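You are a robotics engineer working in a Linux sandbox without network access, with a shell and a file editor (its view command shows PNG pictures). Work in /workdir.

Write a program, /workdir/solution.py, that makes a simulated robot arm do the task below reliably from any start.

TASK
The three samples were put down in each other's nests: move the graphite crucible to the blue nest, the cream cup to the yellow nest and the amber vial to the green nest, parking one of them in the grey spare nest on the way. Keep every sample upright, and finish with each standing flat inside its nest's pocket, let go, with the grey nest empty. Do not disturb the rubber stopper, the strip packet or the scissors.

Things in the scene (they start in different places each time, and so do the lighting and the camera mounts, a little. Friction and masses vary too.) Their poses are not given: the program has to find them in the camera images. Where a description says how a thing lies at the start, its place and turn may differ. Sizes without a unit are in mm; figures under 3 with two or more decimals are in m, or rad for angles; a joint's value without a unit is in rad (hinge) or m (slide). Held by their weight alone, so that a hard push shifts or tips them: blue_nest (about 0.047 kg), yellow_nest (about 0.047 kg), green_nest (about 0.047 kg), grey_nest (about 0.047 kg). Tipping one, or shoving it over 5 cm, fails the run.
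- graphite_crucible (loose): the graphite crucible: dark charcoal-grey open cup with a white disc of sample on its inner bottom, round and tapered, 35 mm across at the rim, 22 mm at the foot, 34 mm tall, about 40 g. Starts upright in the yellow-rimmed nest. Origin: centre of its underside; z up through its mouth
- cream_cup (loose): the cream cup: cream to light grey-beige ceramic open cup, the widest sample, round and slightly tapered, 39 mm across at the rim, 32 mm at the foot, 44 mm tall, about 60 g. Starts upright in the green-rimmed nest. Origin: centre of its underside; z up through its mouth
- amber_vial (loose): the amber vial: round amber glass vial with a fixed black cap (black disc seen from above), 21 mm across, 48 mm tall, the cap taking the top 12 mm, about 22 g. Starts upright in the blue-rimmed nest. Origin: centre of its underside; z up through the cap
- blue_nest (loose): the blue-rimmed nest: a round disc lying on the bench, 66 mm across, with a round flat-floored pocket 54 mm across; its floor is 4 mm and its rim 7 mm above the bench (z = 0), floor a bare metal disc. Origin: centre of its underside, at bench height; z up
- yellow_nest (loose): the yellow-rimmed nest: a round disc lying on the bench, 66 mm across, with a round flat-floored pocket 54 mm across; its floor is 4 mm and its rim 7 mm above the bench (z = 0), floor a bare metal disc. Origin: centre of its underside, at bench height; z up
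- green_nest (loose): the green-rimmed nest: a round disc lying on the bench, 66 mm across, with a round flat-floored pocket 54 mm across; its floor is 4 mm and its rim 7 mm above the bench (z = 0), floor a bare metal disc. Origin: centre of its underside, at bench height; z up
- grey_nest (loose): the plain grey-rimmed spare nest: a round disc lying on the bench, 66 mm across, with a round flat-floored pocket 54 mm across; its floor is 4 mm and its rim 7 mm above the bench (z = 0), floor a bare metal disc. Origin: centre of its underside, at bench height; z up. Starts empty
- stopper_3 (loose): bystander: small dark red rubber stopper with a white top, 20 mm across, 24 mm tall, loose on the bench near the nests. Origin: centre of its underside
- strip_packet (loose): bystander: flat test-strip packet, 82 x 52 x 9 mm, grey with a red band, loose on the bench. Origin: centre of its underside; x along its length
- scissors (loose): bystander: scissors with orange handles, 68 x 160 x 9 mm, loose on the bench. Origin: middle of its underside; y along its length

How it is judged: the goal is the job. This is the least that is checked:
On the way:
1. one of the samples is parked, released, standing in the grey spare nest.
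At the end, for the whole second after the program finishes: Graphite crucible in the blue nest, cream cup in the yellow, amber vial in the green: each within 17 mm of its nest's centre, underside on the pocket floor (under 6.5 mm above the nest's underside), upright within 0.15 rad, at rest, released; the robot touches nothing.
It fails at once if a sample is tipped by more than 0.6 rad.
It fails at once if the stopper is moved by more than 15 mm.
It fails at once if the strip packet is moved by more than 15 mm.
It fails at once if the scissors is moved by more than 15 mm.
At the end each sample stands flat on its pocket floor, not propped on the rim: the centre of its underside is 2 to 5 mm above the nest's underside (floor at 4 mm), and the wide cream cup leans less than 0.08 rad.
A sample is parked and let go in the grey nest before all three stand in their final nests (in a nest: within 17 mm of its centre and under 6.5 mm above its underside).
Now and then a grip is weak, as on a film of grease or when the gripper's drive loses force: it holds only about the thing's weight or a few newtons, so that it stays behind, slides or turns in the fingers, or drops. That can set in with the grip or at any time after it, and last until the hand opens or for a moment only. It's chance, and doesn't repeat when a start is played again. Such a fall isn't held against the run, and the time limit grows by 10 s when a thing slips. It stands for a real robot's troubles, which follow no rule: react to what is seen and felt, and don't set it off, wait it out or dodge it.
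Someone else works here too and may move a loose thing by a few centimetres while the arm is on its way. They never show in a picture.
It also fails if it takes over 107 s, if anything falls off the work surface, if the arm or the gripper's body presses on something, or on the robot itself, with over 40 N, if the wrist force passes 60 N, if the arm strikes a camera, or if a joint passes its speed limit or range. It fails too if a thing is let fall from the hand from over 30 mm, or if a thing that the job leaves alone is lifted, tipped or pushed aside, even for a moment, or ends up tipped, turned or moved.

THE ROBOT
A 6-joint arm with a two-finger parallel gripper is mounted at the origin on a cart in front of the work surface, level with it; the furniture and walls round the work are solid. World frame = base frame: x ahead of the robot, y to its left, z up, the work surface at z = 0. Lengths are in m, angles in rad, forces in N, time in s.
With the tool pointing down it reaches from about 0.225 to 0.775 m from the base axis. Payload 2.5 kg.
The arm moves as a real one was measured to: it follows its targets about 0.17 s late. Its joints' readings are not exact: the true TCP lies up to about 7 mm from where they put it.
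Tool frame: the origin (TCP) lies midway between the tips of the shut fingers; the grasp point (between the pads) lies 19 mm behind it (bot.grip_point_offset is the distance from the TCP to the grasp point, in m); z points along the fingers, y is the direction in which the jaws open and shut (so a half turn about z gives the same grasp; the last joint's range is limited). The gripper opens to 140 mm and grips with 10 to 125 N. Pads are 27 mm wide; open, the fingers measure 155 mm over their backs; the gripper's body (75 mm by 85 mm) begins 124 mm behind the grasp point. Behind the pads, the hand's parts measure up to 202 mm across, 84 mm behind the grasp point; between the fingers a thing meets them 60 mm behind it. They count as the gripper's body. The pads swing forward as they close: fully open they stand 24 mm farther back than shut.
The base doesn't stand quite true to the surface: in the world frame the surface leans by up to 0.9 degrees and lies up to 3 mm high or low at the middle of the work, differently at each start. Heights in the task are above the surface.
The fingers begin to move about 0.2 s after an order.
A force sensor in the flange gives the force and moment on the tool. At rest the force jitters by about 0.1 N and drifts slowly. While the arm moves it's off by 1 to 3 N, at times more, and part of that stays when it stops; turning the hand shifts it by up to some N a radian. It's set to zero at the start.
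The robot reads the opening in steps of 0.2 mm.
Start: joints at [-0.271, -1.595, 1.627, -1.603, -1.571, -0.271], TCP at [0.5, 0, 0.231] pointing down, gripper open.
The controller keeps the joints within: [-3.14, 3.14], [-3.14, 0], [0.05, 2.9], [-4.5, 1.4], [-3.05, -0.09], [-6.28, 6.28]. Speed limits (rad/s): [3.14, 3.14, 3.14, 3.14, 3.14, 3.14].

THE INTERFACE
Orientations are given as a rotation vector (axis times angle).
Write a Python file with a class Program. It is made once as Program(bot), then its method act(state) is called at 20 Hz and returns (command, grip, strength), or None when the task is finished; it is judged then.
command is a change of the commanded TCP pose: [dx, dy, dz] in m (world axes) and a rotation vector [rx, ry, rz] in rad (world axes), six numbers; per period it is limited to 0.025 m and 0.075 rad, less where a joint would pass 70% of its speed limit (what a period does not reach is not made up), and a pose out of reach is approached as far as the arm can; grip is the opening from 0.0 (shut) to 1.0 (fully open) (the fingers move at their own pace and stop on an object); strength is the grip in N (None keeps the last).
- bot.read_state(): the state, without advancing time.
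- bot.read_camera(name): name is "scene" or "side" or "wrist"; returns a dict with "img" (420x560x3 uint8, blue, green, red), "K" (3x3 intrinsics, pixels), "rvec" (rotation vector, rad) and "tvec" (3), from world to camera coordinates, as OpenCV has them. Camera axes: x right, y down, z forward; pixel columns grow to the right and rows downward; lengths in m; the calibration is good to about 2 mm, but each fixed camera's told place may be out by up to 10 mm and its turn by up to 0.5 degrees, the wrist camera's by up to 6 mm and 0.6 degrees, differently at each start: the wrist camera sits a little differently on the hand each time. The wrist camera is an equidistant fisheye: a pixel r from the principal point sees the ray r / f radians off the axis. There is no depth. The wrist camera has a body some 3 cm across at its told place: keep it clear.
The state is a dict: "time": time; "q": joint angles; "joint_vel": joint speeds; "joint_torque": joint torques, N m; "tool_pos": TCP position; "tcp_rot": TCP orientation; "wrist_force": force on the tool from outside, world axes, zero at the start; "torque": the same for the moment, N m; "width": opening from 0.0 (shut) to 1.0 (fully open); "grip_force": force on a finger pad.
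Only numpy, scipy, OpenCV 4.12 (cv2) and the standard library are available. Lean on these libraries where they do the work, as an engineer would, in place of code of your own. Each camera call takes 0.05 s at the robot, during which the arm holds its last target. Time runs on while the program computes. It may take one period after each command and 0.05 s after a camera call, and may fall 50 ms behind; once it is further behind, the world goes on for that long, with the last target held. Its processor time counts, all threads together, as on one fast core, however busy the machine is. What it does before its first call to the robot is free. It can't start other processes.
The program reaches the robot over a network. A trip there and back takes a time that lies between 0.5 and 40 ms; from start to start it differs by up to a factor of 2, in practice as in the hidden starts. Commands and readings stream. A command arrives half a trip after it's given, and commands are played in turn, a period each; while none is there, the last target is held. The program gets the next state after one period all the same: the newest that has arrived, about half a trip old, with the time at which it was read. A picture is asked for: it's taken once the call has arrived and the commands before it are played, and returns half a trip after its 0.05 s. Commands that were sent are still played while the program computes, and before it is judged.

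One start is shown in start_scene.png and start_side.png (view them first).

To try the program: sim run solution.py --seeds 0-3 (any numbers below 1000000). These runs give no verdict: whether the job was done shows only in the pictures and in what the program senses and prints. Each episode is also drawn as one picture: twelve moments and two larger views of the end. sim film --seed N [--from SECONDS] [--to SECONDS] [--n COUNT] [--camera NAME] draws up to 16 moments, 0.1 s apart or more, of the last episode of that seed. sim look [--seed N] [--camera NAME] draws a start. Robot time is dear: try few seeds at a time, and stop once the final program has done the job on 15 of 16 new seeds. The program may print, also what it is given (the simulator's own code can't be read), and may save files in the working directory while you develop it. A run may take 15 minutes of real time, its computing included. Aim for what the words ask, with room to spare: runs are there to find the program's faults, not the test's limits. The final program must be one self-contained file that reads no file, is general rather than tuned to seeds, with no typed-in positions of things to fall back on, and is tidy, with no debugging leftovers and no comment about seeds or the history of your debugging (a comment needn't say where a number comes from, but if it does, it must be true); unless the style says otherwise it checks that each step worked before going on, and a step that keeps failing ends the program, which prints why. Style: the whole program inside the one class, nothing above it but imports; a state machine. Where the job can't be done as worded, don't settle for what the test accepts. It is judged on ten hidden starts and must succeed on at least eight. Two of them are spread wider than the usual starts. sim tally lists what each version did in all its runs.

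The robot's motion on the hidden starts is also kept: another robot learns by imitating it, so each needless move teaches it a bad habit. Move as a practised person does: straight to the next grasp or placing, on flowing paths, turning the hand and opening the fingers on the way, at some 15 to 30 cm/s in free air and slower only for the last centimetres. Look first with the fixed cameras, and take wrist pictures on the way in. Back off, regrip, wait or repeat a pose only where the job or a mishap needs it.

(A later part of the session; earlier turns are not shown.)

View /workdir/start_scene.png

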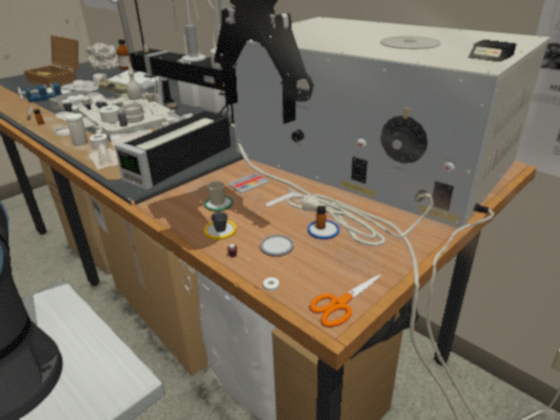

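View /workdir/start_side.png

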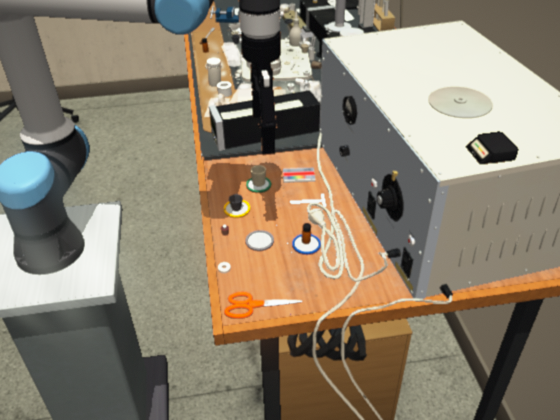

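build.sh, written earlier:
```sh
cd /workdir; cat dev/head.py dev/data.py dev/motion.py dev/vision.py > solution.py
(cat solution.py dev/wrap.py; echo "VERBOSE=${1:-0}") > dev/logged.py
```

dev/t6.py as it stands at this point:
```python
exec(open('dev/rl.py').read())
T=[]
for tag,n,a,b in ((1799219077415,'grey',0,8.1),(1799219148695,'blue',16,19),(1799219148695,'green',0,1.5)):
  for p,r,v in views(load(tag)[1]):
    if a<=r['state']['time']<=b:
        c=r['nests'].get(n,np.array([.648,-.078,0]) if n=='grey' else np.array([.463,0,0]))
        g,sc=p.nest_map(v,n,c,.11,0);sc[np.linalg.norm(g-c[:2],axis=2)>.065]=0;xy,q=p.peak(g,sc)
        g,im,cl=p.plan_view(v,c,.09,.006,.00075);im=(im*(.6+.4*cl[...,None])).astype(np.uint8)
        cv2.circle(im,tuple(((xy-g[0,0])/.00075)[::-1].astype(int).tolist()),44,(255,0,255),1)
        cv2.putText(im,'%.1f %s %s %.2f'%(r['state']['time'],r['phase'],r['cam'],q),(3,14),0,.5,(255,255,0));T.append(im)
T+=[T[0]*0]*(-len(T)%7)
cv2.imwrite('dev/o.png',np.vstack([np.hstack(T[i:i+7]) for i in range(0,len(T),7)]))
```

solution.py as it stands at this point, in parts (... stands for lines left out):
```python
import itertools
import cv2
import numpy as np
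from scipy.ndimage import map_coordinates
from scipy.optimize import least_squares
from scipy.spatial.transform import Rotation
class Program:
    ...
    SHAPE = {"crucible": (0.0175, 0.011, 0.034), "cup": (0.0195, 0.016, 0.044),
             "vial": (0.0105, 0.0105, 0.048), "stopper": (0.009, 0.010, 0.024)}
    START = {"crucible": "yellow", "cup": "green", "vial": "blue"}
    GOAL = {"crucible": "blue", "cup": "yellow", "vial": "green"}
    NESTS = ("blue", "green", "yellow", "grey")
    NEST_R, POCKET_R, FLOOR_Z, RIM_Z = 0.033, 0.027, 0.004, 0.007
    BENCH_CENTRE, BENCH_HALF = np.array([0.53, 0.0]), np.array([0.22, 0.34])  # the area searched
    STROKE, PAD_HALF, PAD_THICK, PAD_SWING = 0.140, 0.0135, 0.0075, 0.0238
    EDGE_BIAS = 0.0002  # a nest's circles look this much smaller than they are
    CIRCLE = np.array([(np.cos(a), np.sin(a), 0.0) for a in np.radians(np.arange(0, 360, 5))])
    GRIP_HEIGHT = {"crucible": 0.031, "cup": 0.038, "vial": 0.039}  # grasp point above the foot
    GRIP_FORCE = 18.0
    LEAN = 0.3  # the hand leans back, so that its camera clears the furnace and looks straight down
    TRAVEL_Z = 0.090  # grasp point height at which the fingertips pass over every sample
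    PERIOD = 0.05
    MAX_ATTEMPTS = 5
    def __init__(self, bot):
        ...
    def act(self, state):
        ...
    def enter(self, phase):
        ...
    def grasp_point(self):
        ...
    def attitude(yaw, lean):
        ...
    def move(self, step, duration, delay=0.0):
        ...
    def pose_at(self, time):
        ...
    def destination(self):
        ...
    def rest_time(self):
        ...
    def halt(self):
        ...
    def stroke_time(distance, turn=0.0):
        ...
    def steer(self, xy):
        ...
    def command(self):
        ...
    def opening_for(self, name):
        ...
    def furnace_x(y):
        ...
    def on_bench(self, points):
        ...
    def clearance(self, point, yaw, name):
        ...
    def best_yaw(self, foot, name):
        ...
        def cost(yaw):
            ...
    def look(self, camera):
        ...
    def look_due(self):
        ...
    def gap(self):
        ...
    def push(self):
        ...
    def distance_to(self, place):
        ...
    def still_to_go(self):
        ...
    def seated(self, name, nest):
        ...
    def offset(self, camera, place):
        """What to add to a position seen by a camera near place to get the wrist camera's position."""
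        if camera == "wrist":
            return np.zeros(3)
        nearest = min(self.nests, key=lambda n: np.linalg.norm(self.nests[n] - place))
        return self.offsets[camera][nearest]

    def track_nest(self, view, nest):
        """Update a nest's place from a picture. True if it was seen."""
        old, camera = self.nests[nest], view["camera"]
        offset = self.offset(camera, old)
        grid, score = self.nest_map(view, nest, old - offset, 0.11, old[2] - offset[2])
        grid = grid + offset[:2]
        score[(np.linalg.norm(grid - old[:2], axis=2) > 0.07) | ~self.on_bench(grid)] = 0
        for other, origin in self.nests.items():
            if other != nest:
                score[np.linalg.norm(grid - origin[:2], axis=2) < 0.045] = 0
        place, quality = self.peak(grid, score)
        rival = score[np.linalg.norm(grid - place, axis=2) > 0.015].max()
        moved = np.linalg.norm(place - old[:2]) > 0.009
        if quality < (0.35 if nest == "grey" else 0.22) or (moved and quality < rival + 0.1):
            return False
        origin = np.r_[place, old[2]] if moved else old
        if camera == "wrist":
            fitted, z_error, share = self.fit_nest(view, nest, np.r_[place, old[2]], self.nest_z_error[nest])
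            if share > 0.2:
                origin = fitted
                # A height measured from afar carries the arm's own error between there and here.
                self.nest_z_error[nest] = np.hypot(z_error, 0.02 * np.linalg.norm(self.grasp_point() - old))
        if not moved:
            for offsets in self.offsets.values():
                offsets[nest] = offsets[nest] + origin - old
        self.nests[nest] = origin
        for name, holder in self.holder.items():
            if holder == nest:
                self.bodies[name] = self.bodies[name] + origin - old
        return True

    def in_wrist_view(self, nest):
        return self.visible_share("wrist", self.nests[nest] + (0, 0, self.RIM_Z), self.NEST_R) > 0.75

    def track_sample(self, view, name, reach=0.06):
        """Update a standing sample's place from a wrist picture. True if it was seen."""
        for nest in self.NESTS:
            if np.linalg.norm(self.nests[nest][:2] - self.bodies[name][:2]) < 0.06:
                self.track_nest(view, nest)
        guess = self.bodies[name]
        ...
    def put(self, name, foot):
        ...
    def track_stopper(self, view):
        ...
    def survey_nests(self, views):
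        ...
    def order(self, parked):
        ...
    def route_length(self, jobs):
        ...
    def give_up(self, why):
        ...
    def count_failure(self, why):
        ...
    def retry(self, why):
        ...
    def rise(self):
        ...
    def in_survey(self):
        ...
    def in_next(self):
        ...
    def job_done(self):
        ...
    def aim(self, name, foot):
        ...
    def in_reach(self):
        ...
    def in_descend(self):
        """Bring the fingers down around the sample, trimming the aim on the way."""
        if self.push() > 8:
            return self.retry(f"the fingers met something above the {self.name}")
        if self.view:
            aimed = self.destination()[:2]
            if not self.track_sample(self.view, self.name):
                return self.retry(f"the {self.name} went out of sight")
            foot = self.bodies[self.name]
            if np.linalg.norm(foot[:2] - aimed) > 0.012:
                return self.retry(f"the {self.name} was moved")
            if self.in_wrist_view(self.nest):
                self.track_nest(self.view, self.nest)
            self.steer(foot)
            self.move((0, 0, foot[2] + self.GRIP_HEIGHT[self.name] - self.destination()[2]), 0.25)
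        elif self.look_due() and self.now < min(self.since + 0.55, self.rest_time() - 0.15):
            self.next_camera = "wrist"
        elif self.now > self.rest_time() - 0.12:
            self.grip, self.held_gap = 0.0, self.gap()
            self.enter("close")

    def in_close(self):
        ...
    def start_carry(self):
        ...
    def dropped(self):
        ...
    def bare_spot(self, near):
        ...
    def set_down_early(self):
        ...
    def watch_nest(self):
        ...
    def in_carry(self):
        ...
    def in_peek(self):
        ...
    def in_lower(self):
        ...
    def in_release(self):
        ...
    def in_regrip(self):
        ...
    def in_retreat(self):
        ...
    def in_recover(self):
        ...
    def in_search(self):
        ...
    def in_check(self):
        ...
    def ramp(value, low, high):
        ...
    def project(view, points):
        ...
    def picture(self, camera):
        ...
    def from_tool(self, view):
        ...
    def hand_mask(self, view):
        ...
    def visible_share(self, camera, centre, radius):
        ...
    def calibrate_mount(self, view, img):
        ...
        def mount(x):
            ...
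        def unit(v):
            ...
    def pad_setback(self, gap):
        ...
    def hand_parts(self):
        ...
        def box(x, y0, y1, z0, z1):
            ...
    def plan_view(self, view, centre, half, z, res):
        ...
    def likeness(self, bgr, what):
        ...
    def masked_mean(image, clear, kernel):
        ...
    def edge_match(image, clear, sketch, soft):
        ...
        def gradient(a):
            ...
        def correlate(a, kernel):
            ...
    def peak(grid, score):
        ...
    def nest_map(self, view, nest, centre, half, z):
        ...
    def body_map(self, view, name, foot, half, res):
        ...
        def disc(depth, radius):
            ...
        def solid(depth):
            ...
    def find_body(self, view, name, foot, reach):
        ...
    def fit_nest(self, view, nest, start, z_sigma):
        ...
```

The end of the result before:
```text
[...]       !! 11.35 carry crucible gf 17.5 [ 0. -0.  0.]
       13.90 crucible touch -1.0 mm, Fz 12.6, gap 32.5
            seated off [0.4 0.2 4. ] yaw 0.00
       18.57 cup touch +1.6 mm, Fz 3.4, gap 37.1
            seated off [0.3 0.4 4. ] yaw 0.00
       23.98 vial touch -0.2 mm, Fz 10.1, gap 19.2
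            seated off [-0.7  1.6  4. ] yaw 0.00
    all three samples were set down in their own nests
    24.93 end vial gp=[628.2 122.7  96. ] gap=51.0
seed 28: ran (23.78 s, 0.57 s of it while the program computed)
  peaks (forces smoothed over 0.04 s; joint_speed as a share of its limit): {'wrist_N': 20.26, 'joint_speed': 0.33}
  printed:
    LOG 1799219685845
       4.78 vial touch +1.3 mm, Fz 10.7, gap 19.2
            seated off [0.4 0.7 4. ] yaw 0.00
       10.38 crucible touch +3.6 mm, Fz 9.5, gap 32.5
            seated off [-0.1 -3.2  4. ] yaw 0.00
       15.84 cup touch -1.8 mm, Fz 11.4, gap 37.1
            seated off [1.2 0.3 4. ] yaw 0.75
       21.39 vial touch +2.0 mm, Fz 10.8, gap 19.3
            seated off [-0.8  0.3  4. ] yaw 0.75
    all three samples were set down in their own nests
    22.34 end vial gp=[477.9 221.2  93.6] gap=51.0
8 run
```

```bash
cd /workdir; cat > dev/t6.py <<'E'
exec(open('dev/rl.py').read())
T=[]
for tag,n,a,b in ((1799219681913,'grey',0,7.3),(1799219615209,'blue',0,7.5),(1799219615209,'green',0,2),(1799219615209,'green',8,10.6)):
  for p,r,v in views(load(tag)[1]):
    if a<=r['state']['time']<=b and n in r['nests']:
        c=r['nests'][n]
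        g,sc=p.nest_map(v,n,c,.11,0);sc[np.linalg.norm(g-c[:2],axis=2)>.065]=0;xy,q=p.peak(g,sc)
        if q<.15:continue
        f=p.fit_nest(v,n,np.r_[xy,c[2]],.02) if r['cam']=='wrist' else (c*0,0,0)
        print(n,'%.1f'%r['state']['time'],r['cam'],r['phase'],c*1e3,xy*1e3,'%.2f'%q,f[0]*1e3,'%.1f %.2f'%(f[1]*1e3,f[2]))
        g,im,cl=p.plan_view(v,c,.06,.006,.0005);im=(im*(.6+.4*cl[...,None])).astype(np.uint8)
        cv2.circle(im,tuple(((xy-g[0,0])/.0005)[::-1].astype(int).tolist()),66,(255,0,255),1)
        cv2.putText(im,'%.1f %s %s %.2f'%(r['state']['time'],r['phase'],r['cam'],q),(3,14),0,.5,(255,255,0));T.append(im)
T+=[T[0]*0]*(-len(T)%7)
cv2.imwrite('dev/o.png',np.vstack([np.hstack(T[i:i+7]) for i in range(0,len(T),7)]))
E
python3 dev/t6.py
```

View /workdir/dev/o.png

```text
grey 1.9 wrist reach [ 638.6 -162.3    6.8] [ 646.4 -168.7] 0.50 [ 651.8 -177.9   -3.2] 2.7 0.21
grey 2.2 wrist descend [ 638.6 -162.3    6.8] [ 648.6 -169.3] 0.47 [ 645.8 -165.8    8.8] 2.5 0.21
grey 2.5 wrist descend [ 640.  -160.7    9.7] [ 643.8 -167.5] 0.50 [ 640.4 -161.8   14.2] 1.9 0.16
grey 4.9 wrist carry [ 639.6 -160.    10.1] [ 609.1 -145.5] 0.73 [ 609.6 -145.4    4.5] 0.8 0.55
grey 5.3 side lower [ 609.7 -145.5    4.5] [ 603.  -143.3] 0.65 [ 0. -0.  0.] 0.0 0.00
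grey 5.6 side lower [ 612.5 -136.2    4.5] [ 603.2 -142.1] 0.66 [ 0. -0.  0.] 0.0 0.00
grey 7.1 wrist retreat [ 612.5 -136.2    4.5] [ 608.1 -144.5] 0.76 [ 608.2 -144.8    1.5] 0.6 0.46
blue 0.8 wrist reach [ 634.8 -223.5    0.8] [ 635.2 -224. ] 0.75 [ 634.9 -223.8    0.2] 1.4 0.63
blue 1.1 wrist reach [ 634.8 -223.5    0.8] [ 635.2 -224.1] 0.74 [ 634.8 -223.6    0.4] 1.4 0.58
blue 1.5 wrist descend [ 634.8 -223.5    0.8] [ 635.8 -224.9] 0.70 [ 635.  -223.5    1.3] 1.2 0.56
blue 1.8 wrist descend [ 634.8 -223.5    0.8] [ 636.3 -225.8] 0.72 [ 635.1 -223.2    2.1] 1.0 0.56
blue 3.4 side carry [ 634.8 -223.5    0.8] [ 626.9 -233.4] 0.76 [ 0. -0.  0.] 0.0 0.00
blue 3.7 side carry [ 634.8 -223.5    0.8] [ 626.9 -233.4] 0.76 [ 0. -0.  0.] 0.0 0.00
blue 4.0 side lower [ 634.8 -223.5    0.8] [ 626.9 -233.4] 0.76 [ 0. -0.  0.] 0.0 0.00
blue 5.2 wrist retreat [ 634.8 -223.5    0.8] [ 635.6 -223.7] 0.74 [ 633.7 -222.6    2.9] 0.7 0.56
blue 6.0 wrist reach [ 634.8 -223.5    0.8] [ 634.  -223.2] 0.83 [ 633.8 -222.9    0.6] 0.6 0.72
blue 6.3 wrist descend [ 633.8 -222.9    0.7] [ 633.3 -222.8] 0.83 [ 633.  -222.5    3. ] 0.7 0.62
blue 6.6 wrist descend [ 633.  -222.5    2.7] [ 633.1 -222.4] 0.87 [ 633.4 -222.4    3.6] 0.6 0.60
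green 0.8 wrist reach [538.9  50.5   1. ] [538.9  50.7] 0.78 [538.9  50.5   1.2] 1.0 0.88
green 1.1 wrist reach [538.9  50.5   1.2] [538.9  50.8] 0.78 [539.   50.7   1.5] 0.9 0.90
green 1.5 wrist descend [539.   50.7   1.5] [539.1  50.9] 0.82 [539.2  50.7   3.2] 0.7 0.83
green 1.8 wrist descend [539.2  50.7   3.2] [539.2  50.8] 0.84 [539.4  50.8   3.6] 0.6 0.78
green 8.8 side carry [536.6  54.2  -2. ] [534.3  37.1] 0.86 [ 0.  0. -0.] 0.0 0.00
green 9.1 side carry [536.6  54.2  -2. ] [533.3  37.5] 0.73 [ 0.  0. -0.] 0.0 0.00
green 9.4 side lower [536.6  54.2  -2. ] [533.3  37.1] 0.75 [ 0.  0. -0.] 0.0 0.00
green 10.4 wrist retreat [536.6  54.2  -2. ] [539.3  51. ] 0.85 [539.6  51.1   2.5] 0.6 0.57
```

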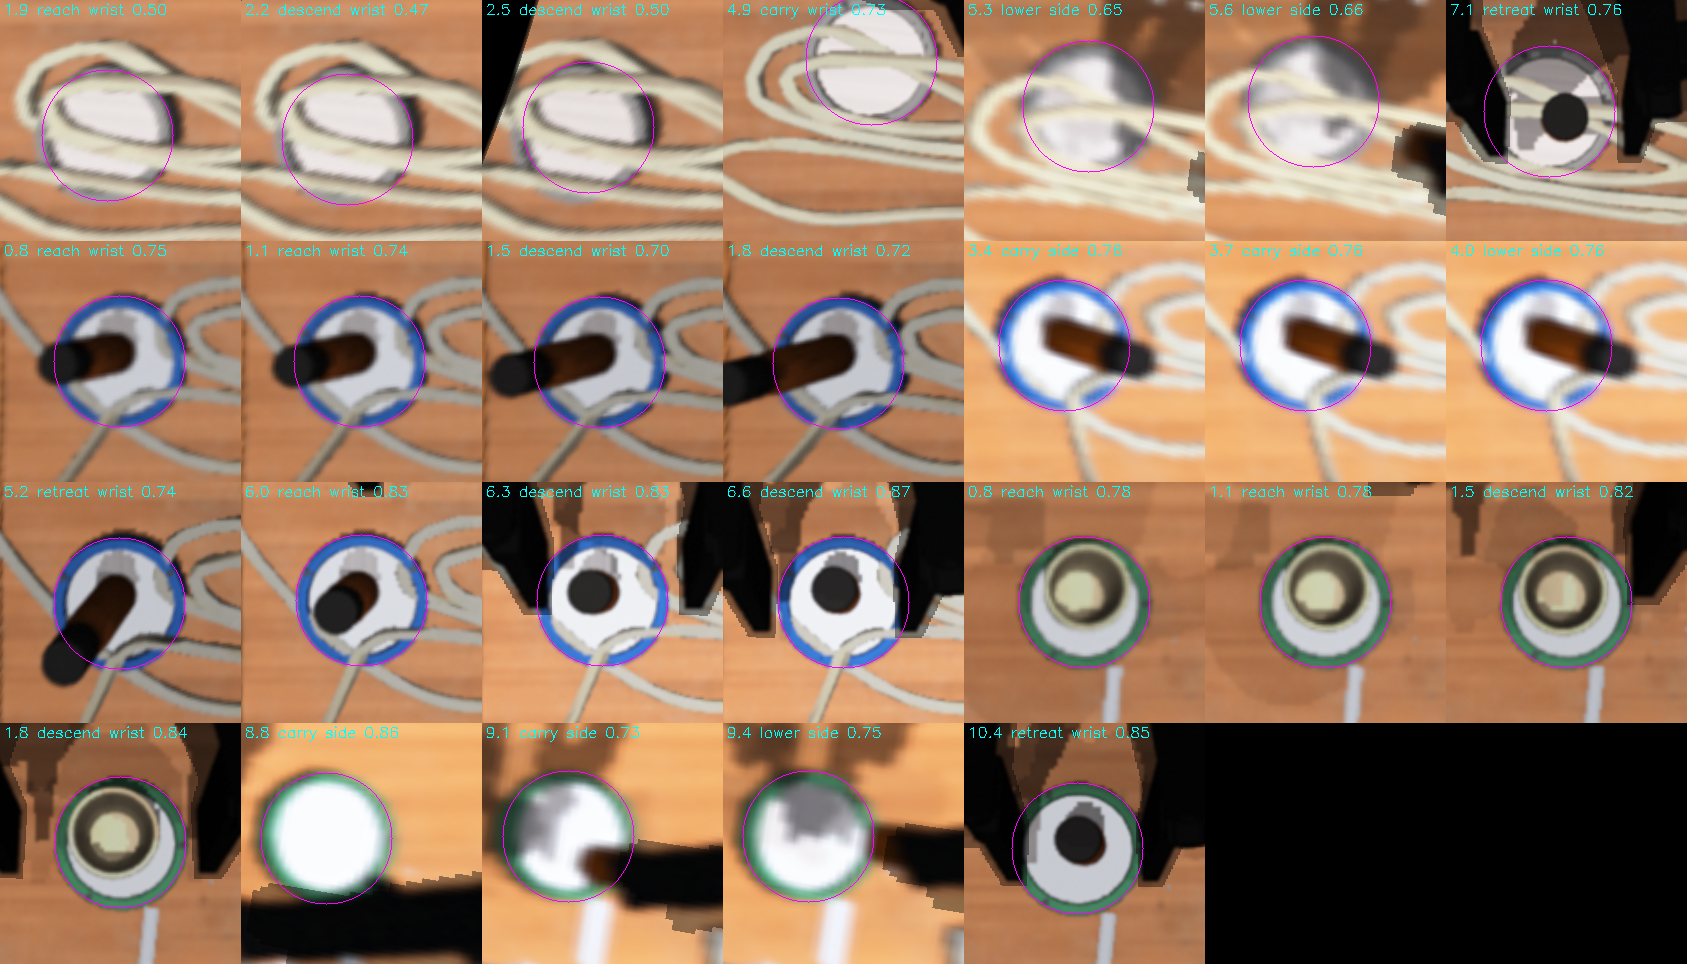

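```bash
cd /workdir; python3 - <<'E'
def sub(s,a,b):
    assert s.count(a)==1,(s.count(a),a); return s.replace(a,b)
s=open('dev/motion.py').read()
s=sub(s,'''            if self.in_wrist_view(self.nest):
                self.track_nest(self.view, self.nest)
''','')
s=sub(s,'''    def in_wrist_view(self, nest):
        return self.visible_share("wrist", self.nests[nest] + (0, 0, self.RIM_Z), self.NEST_R) > 0.75

''','')
s=sub(s,"old[:2]) > 0.009","old[:2]) > 0.012")
s=sub(s,'''        if camera == "wrist":
            fitted''','''        if camera == "wrist" and self.distance_to(place) < 0.13:  # slanting views fit poorly
            fitted''')
s=sub(s,"if share > 0.2:","if share > 0.25:")
s=sub(s,"        if not moved:\n","        if not moved:  # a finer reading of the same place also corrects the fixed cameras\n")
open('dev/motion.py','w').write(s)
E
sh dev/build.sh 0
cat > dev/inject.py <<'E'

_Logged = Program
class Program(_Logged):
    """job 0: nest unseen (peek); job 1: fake weak grip mid-carry; job 2: belief off by 3 cm + fingers opened at lift; job 3: weak grip again"""
    done=set(); blind=True
    def track_nest(s,v,n):
        if s.phase=='peek': s.blind=False
        if s.phase=='carry' and len(s.jobs)==4 and s.blind: return False
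        return super().track_nest(v,n)
    def act(s,st):
        j=4-len(s.jobs)
        if s.phase=='carry' and j in(1,3) and j not in s.done and s.distance_to(s.picked_at)>.04:
            st=dict(st,grip_force=1.0); s.done.add(j); print('INJECT weak',s.distance_to(s.nests[s.nest]))
        if s.phase=='next' and False: pass
        if s.phase=='reach' and j==2 and 'b' not in s.done:
            s.done.add('b'); s.bodies[s.name]=s.bodies[s.name]+(.02,-.025,0); s.steer(s.bodies[s.name]); print('INJECT belief')
        return super().act(st)
E
cat dev/logged.py dev/inject.py > dev/faulty.py; sim run dev/faulty.py --seeds 29-31 | grep -v drawn
```

```text
seed 29: ran (29.27 s, 0.53 s of it while the program computed)
  peaks (forces smoothed over 0.04 s; joint_speed as a share of its limit): {'wrist_N': 29.58, 'joint_speed': 0.43}
  printed:
    LOG 1799219821516
    4.24 peek vial gp=[ 540.5 -191.8   89.4] gap=19.2
       7.12 vial touch +0.9 mm, Fz 9.3, gap 19.2
            seated off [-0.3  0.2  4. ] yaw 0.00
    INJECT weak 0.10279584559687911
      !! 11.42 carry crucible gf 1.0 [ 22. -41.  42.]
      !! 11.47 carry crucible gf 17.6 [ 27. -51.  42.]
       12.80 crucible touch +1.3 mm, Fz 13.3, gap 32.5
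            seated off [ 1.8 -2.   4. ] yaw 0.00
    INJECT belief
       18.38 cup touch +1.7 mm, Fz 10.8, gap 36.9
            seated off [0.1 0.6 4. ] yaw 0.00
    INJECT weak 0.3250909787358612
      !! 22.35 carry vial gf 1.0 [12. 40. 41.]
      !! 22.40 lower vial gf 19.4 [15. 50. 41.]
       23.15 vial touch +7.4 mm, Fz 22.2, gap 19.2
    23.40 regrip vial gp=[ 563.3 -101.1   44.1] gap=25.1
    trying again: the grip on the vial was weak
       26.90 vial touch +3.4 mm, Fz 8.6, gap 19.2
            seated off [1.1 4.  4. ] yaw 0.00
    all three samples were set down in their own nests
    27.85 end vial gp=[642.5 164.1  92.3] gap=51.0
seed 30: ran (30.36 s, 0.54 s of it while the program computed)
  peaks (forces smoothed over 0.04 s; joint_speed as a share of its limit): {'wrist_N': 26.79, 'joint_speed': 0.33}
  printed:
    LOG 1799219821527
    4.41 peek cup gp=[553.9 -10.1  80.3] gap=36.9
       7.29 cup touch -0.8 mm, Fz 6.5, gap 36.9
            seated off [ 1.2 -0.8  4. ] yaw 0.00
    INJECT weak 0.20099420165767706
      !! 10.63 carry vial gf 1.0 [-26. -34.  63.]
      !! 10.68 lower vial gf 19.7 [-33. -43.  64.]
       11.78 vial touch +3.9 mm, Fz 15.2, gap 19.2
    12.03 regrip vial gp=[521.3  59.6  38.5] gap=27.0
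    trying again: the grip on the vial was weak
       15.09 vial touch +1.7 mm, Fz 10.9, gap 19.2
            seated off [ 0.6 -0.3  4. ] yaw 0.00
    INJECT belief
       20.43 crucible touch -1.1 mm, Fz 9.2, gap 32.8
            seated off [ 2.4 -0.8  4. ] yaw 0.00
    INJECT weak 0.17125561026914252
      !! 24.03 carry cup gf 1.0 [-16.  38.  39.]
      !! 24.08 lower cup gf 17.7 [-21.  49.  40.]
       24.88 cup touch +2.8 mm, Fz 17.1, gap 36.9
    25.13 regrip cup gp=[518.1  74.3  36. ] gap=44.8
    trying again: the grip on the cup was weak
       27.98 cup touch +2.0 mm, Fz 14.8, gap 36.9
            seated off [ 0.4 -0.5  4. ] yaw 0.00
    all three samples were set down in their own nests
    28.93 end cup gp=[470.3 183.7  89.6] gap=68.9
seed 31: ran (29.46 s, 0.33 s of it while the program computed)
  peaks (forces smoothed over 0.04 s; joint_speed as a share of its limit): {'wrist_N': 20.14, 'joint_speed': 0.37}; upsets: ['grey_nest was moved 18 mm at 1.2 s']
  printed:
    LOG 1799219821599
    4.37 peek vial gp=[ 510.9 -220.3   83.8] gap=19.0
       7.19 vial touch +0.9 mm, Fz 6.5, gap 19.0
            seated off [-0.1  0.   4. ] yaw 0.00
    INJECT weak 0.07403174075178566
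      !! 10.93 carry crucible gf 1.0 [-37. -26.  39.]
      !! 10.97 carry crucible gf 17.6 [-46. -33.  39.]
       12.15 crucible touch -0.3 mm, Fz 12.8, gap 32.7
            seated off [ 0.7 -0.1  4. ] yaw 0.00
    INJECT belief
       17.71 cup touch +0.1 mm, Fz 7.2, gap 37.1
            seated off [0.6 0.3 4. ] yaw 0.75
    INJECT weak 0.3866277886868039
      !! 21.82 carry vial gf 1.0 [ 4. 40. 64.]
      !! 21.87 lower vial gf 19.7 [ 5. 50. 64.]
       22.92 vial touch +0.4 mm, Fz 0.3, gap 19.3
    23.17 regrip vial gp=[ 518.1 -110.    40.4] gap=25.1
    trying again: the grip on the vial was weak
       27.12 vial touch +1.6 mm, Fz 2.6, gap 19.2
            seated off [-1.1  0.9  4. ] yaw 0.75
    all three samples were set down in their own nests
    28.07 end vial gp=[553.6 224.   93.5] gap=51.0
3 run
```

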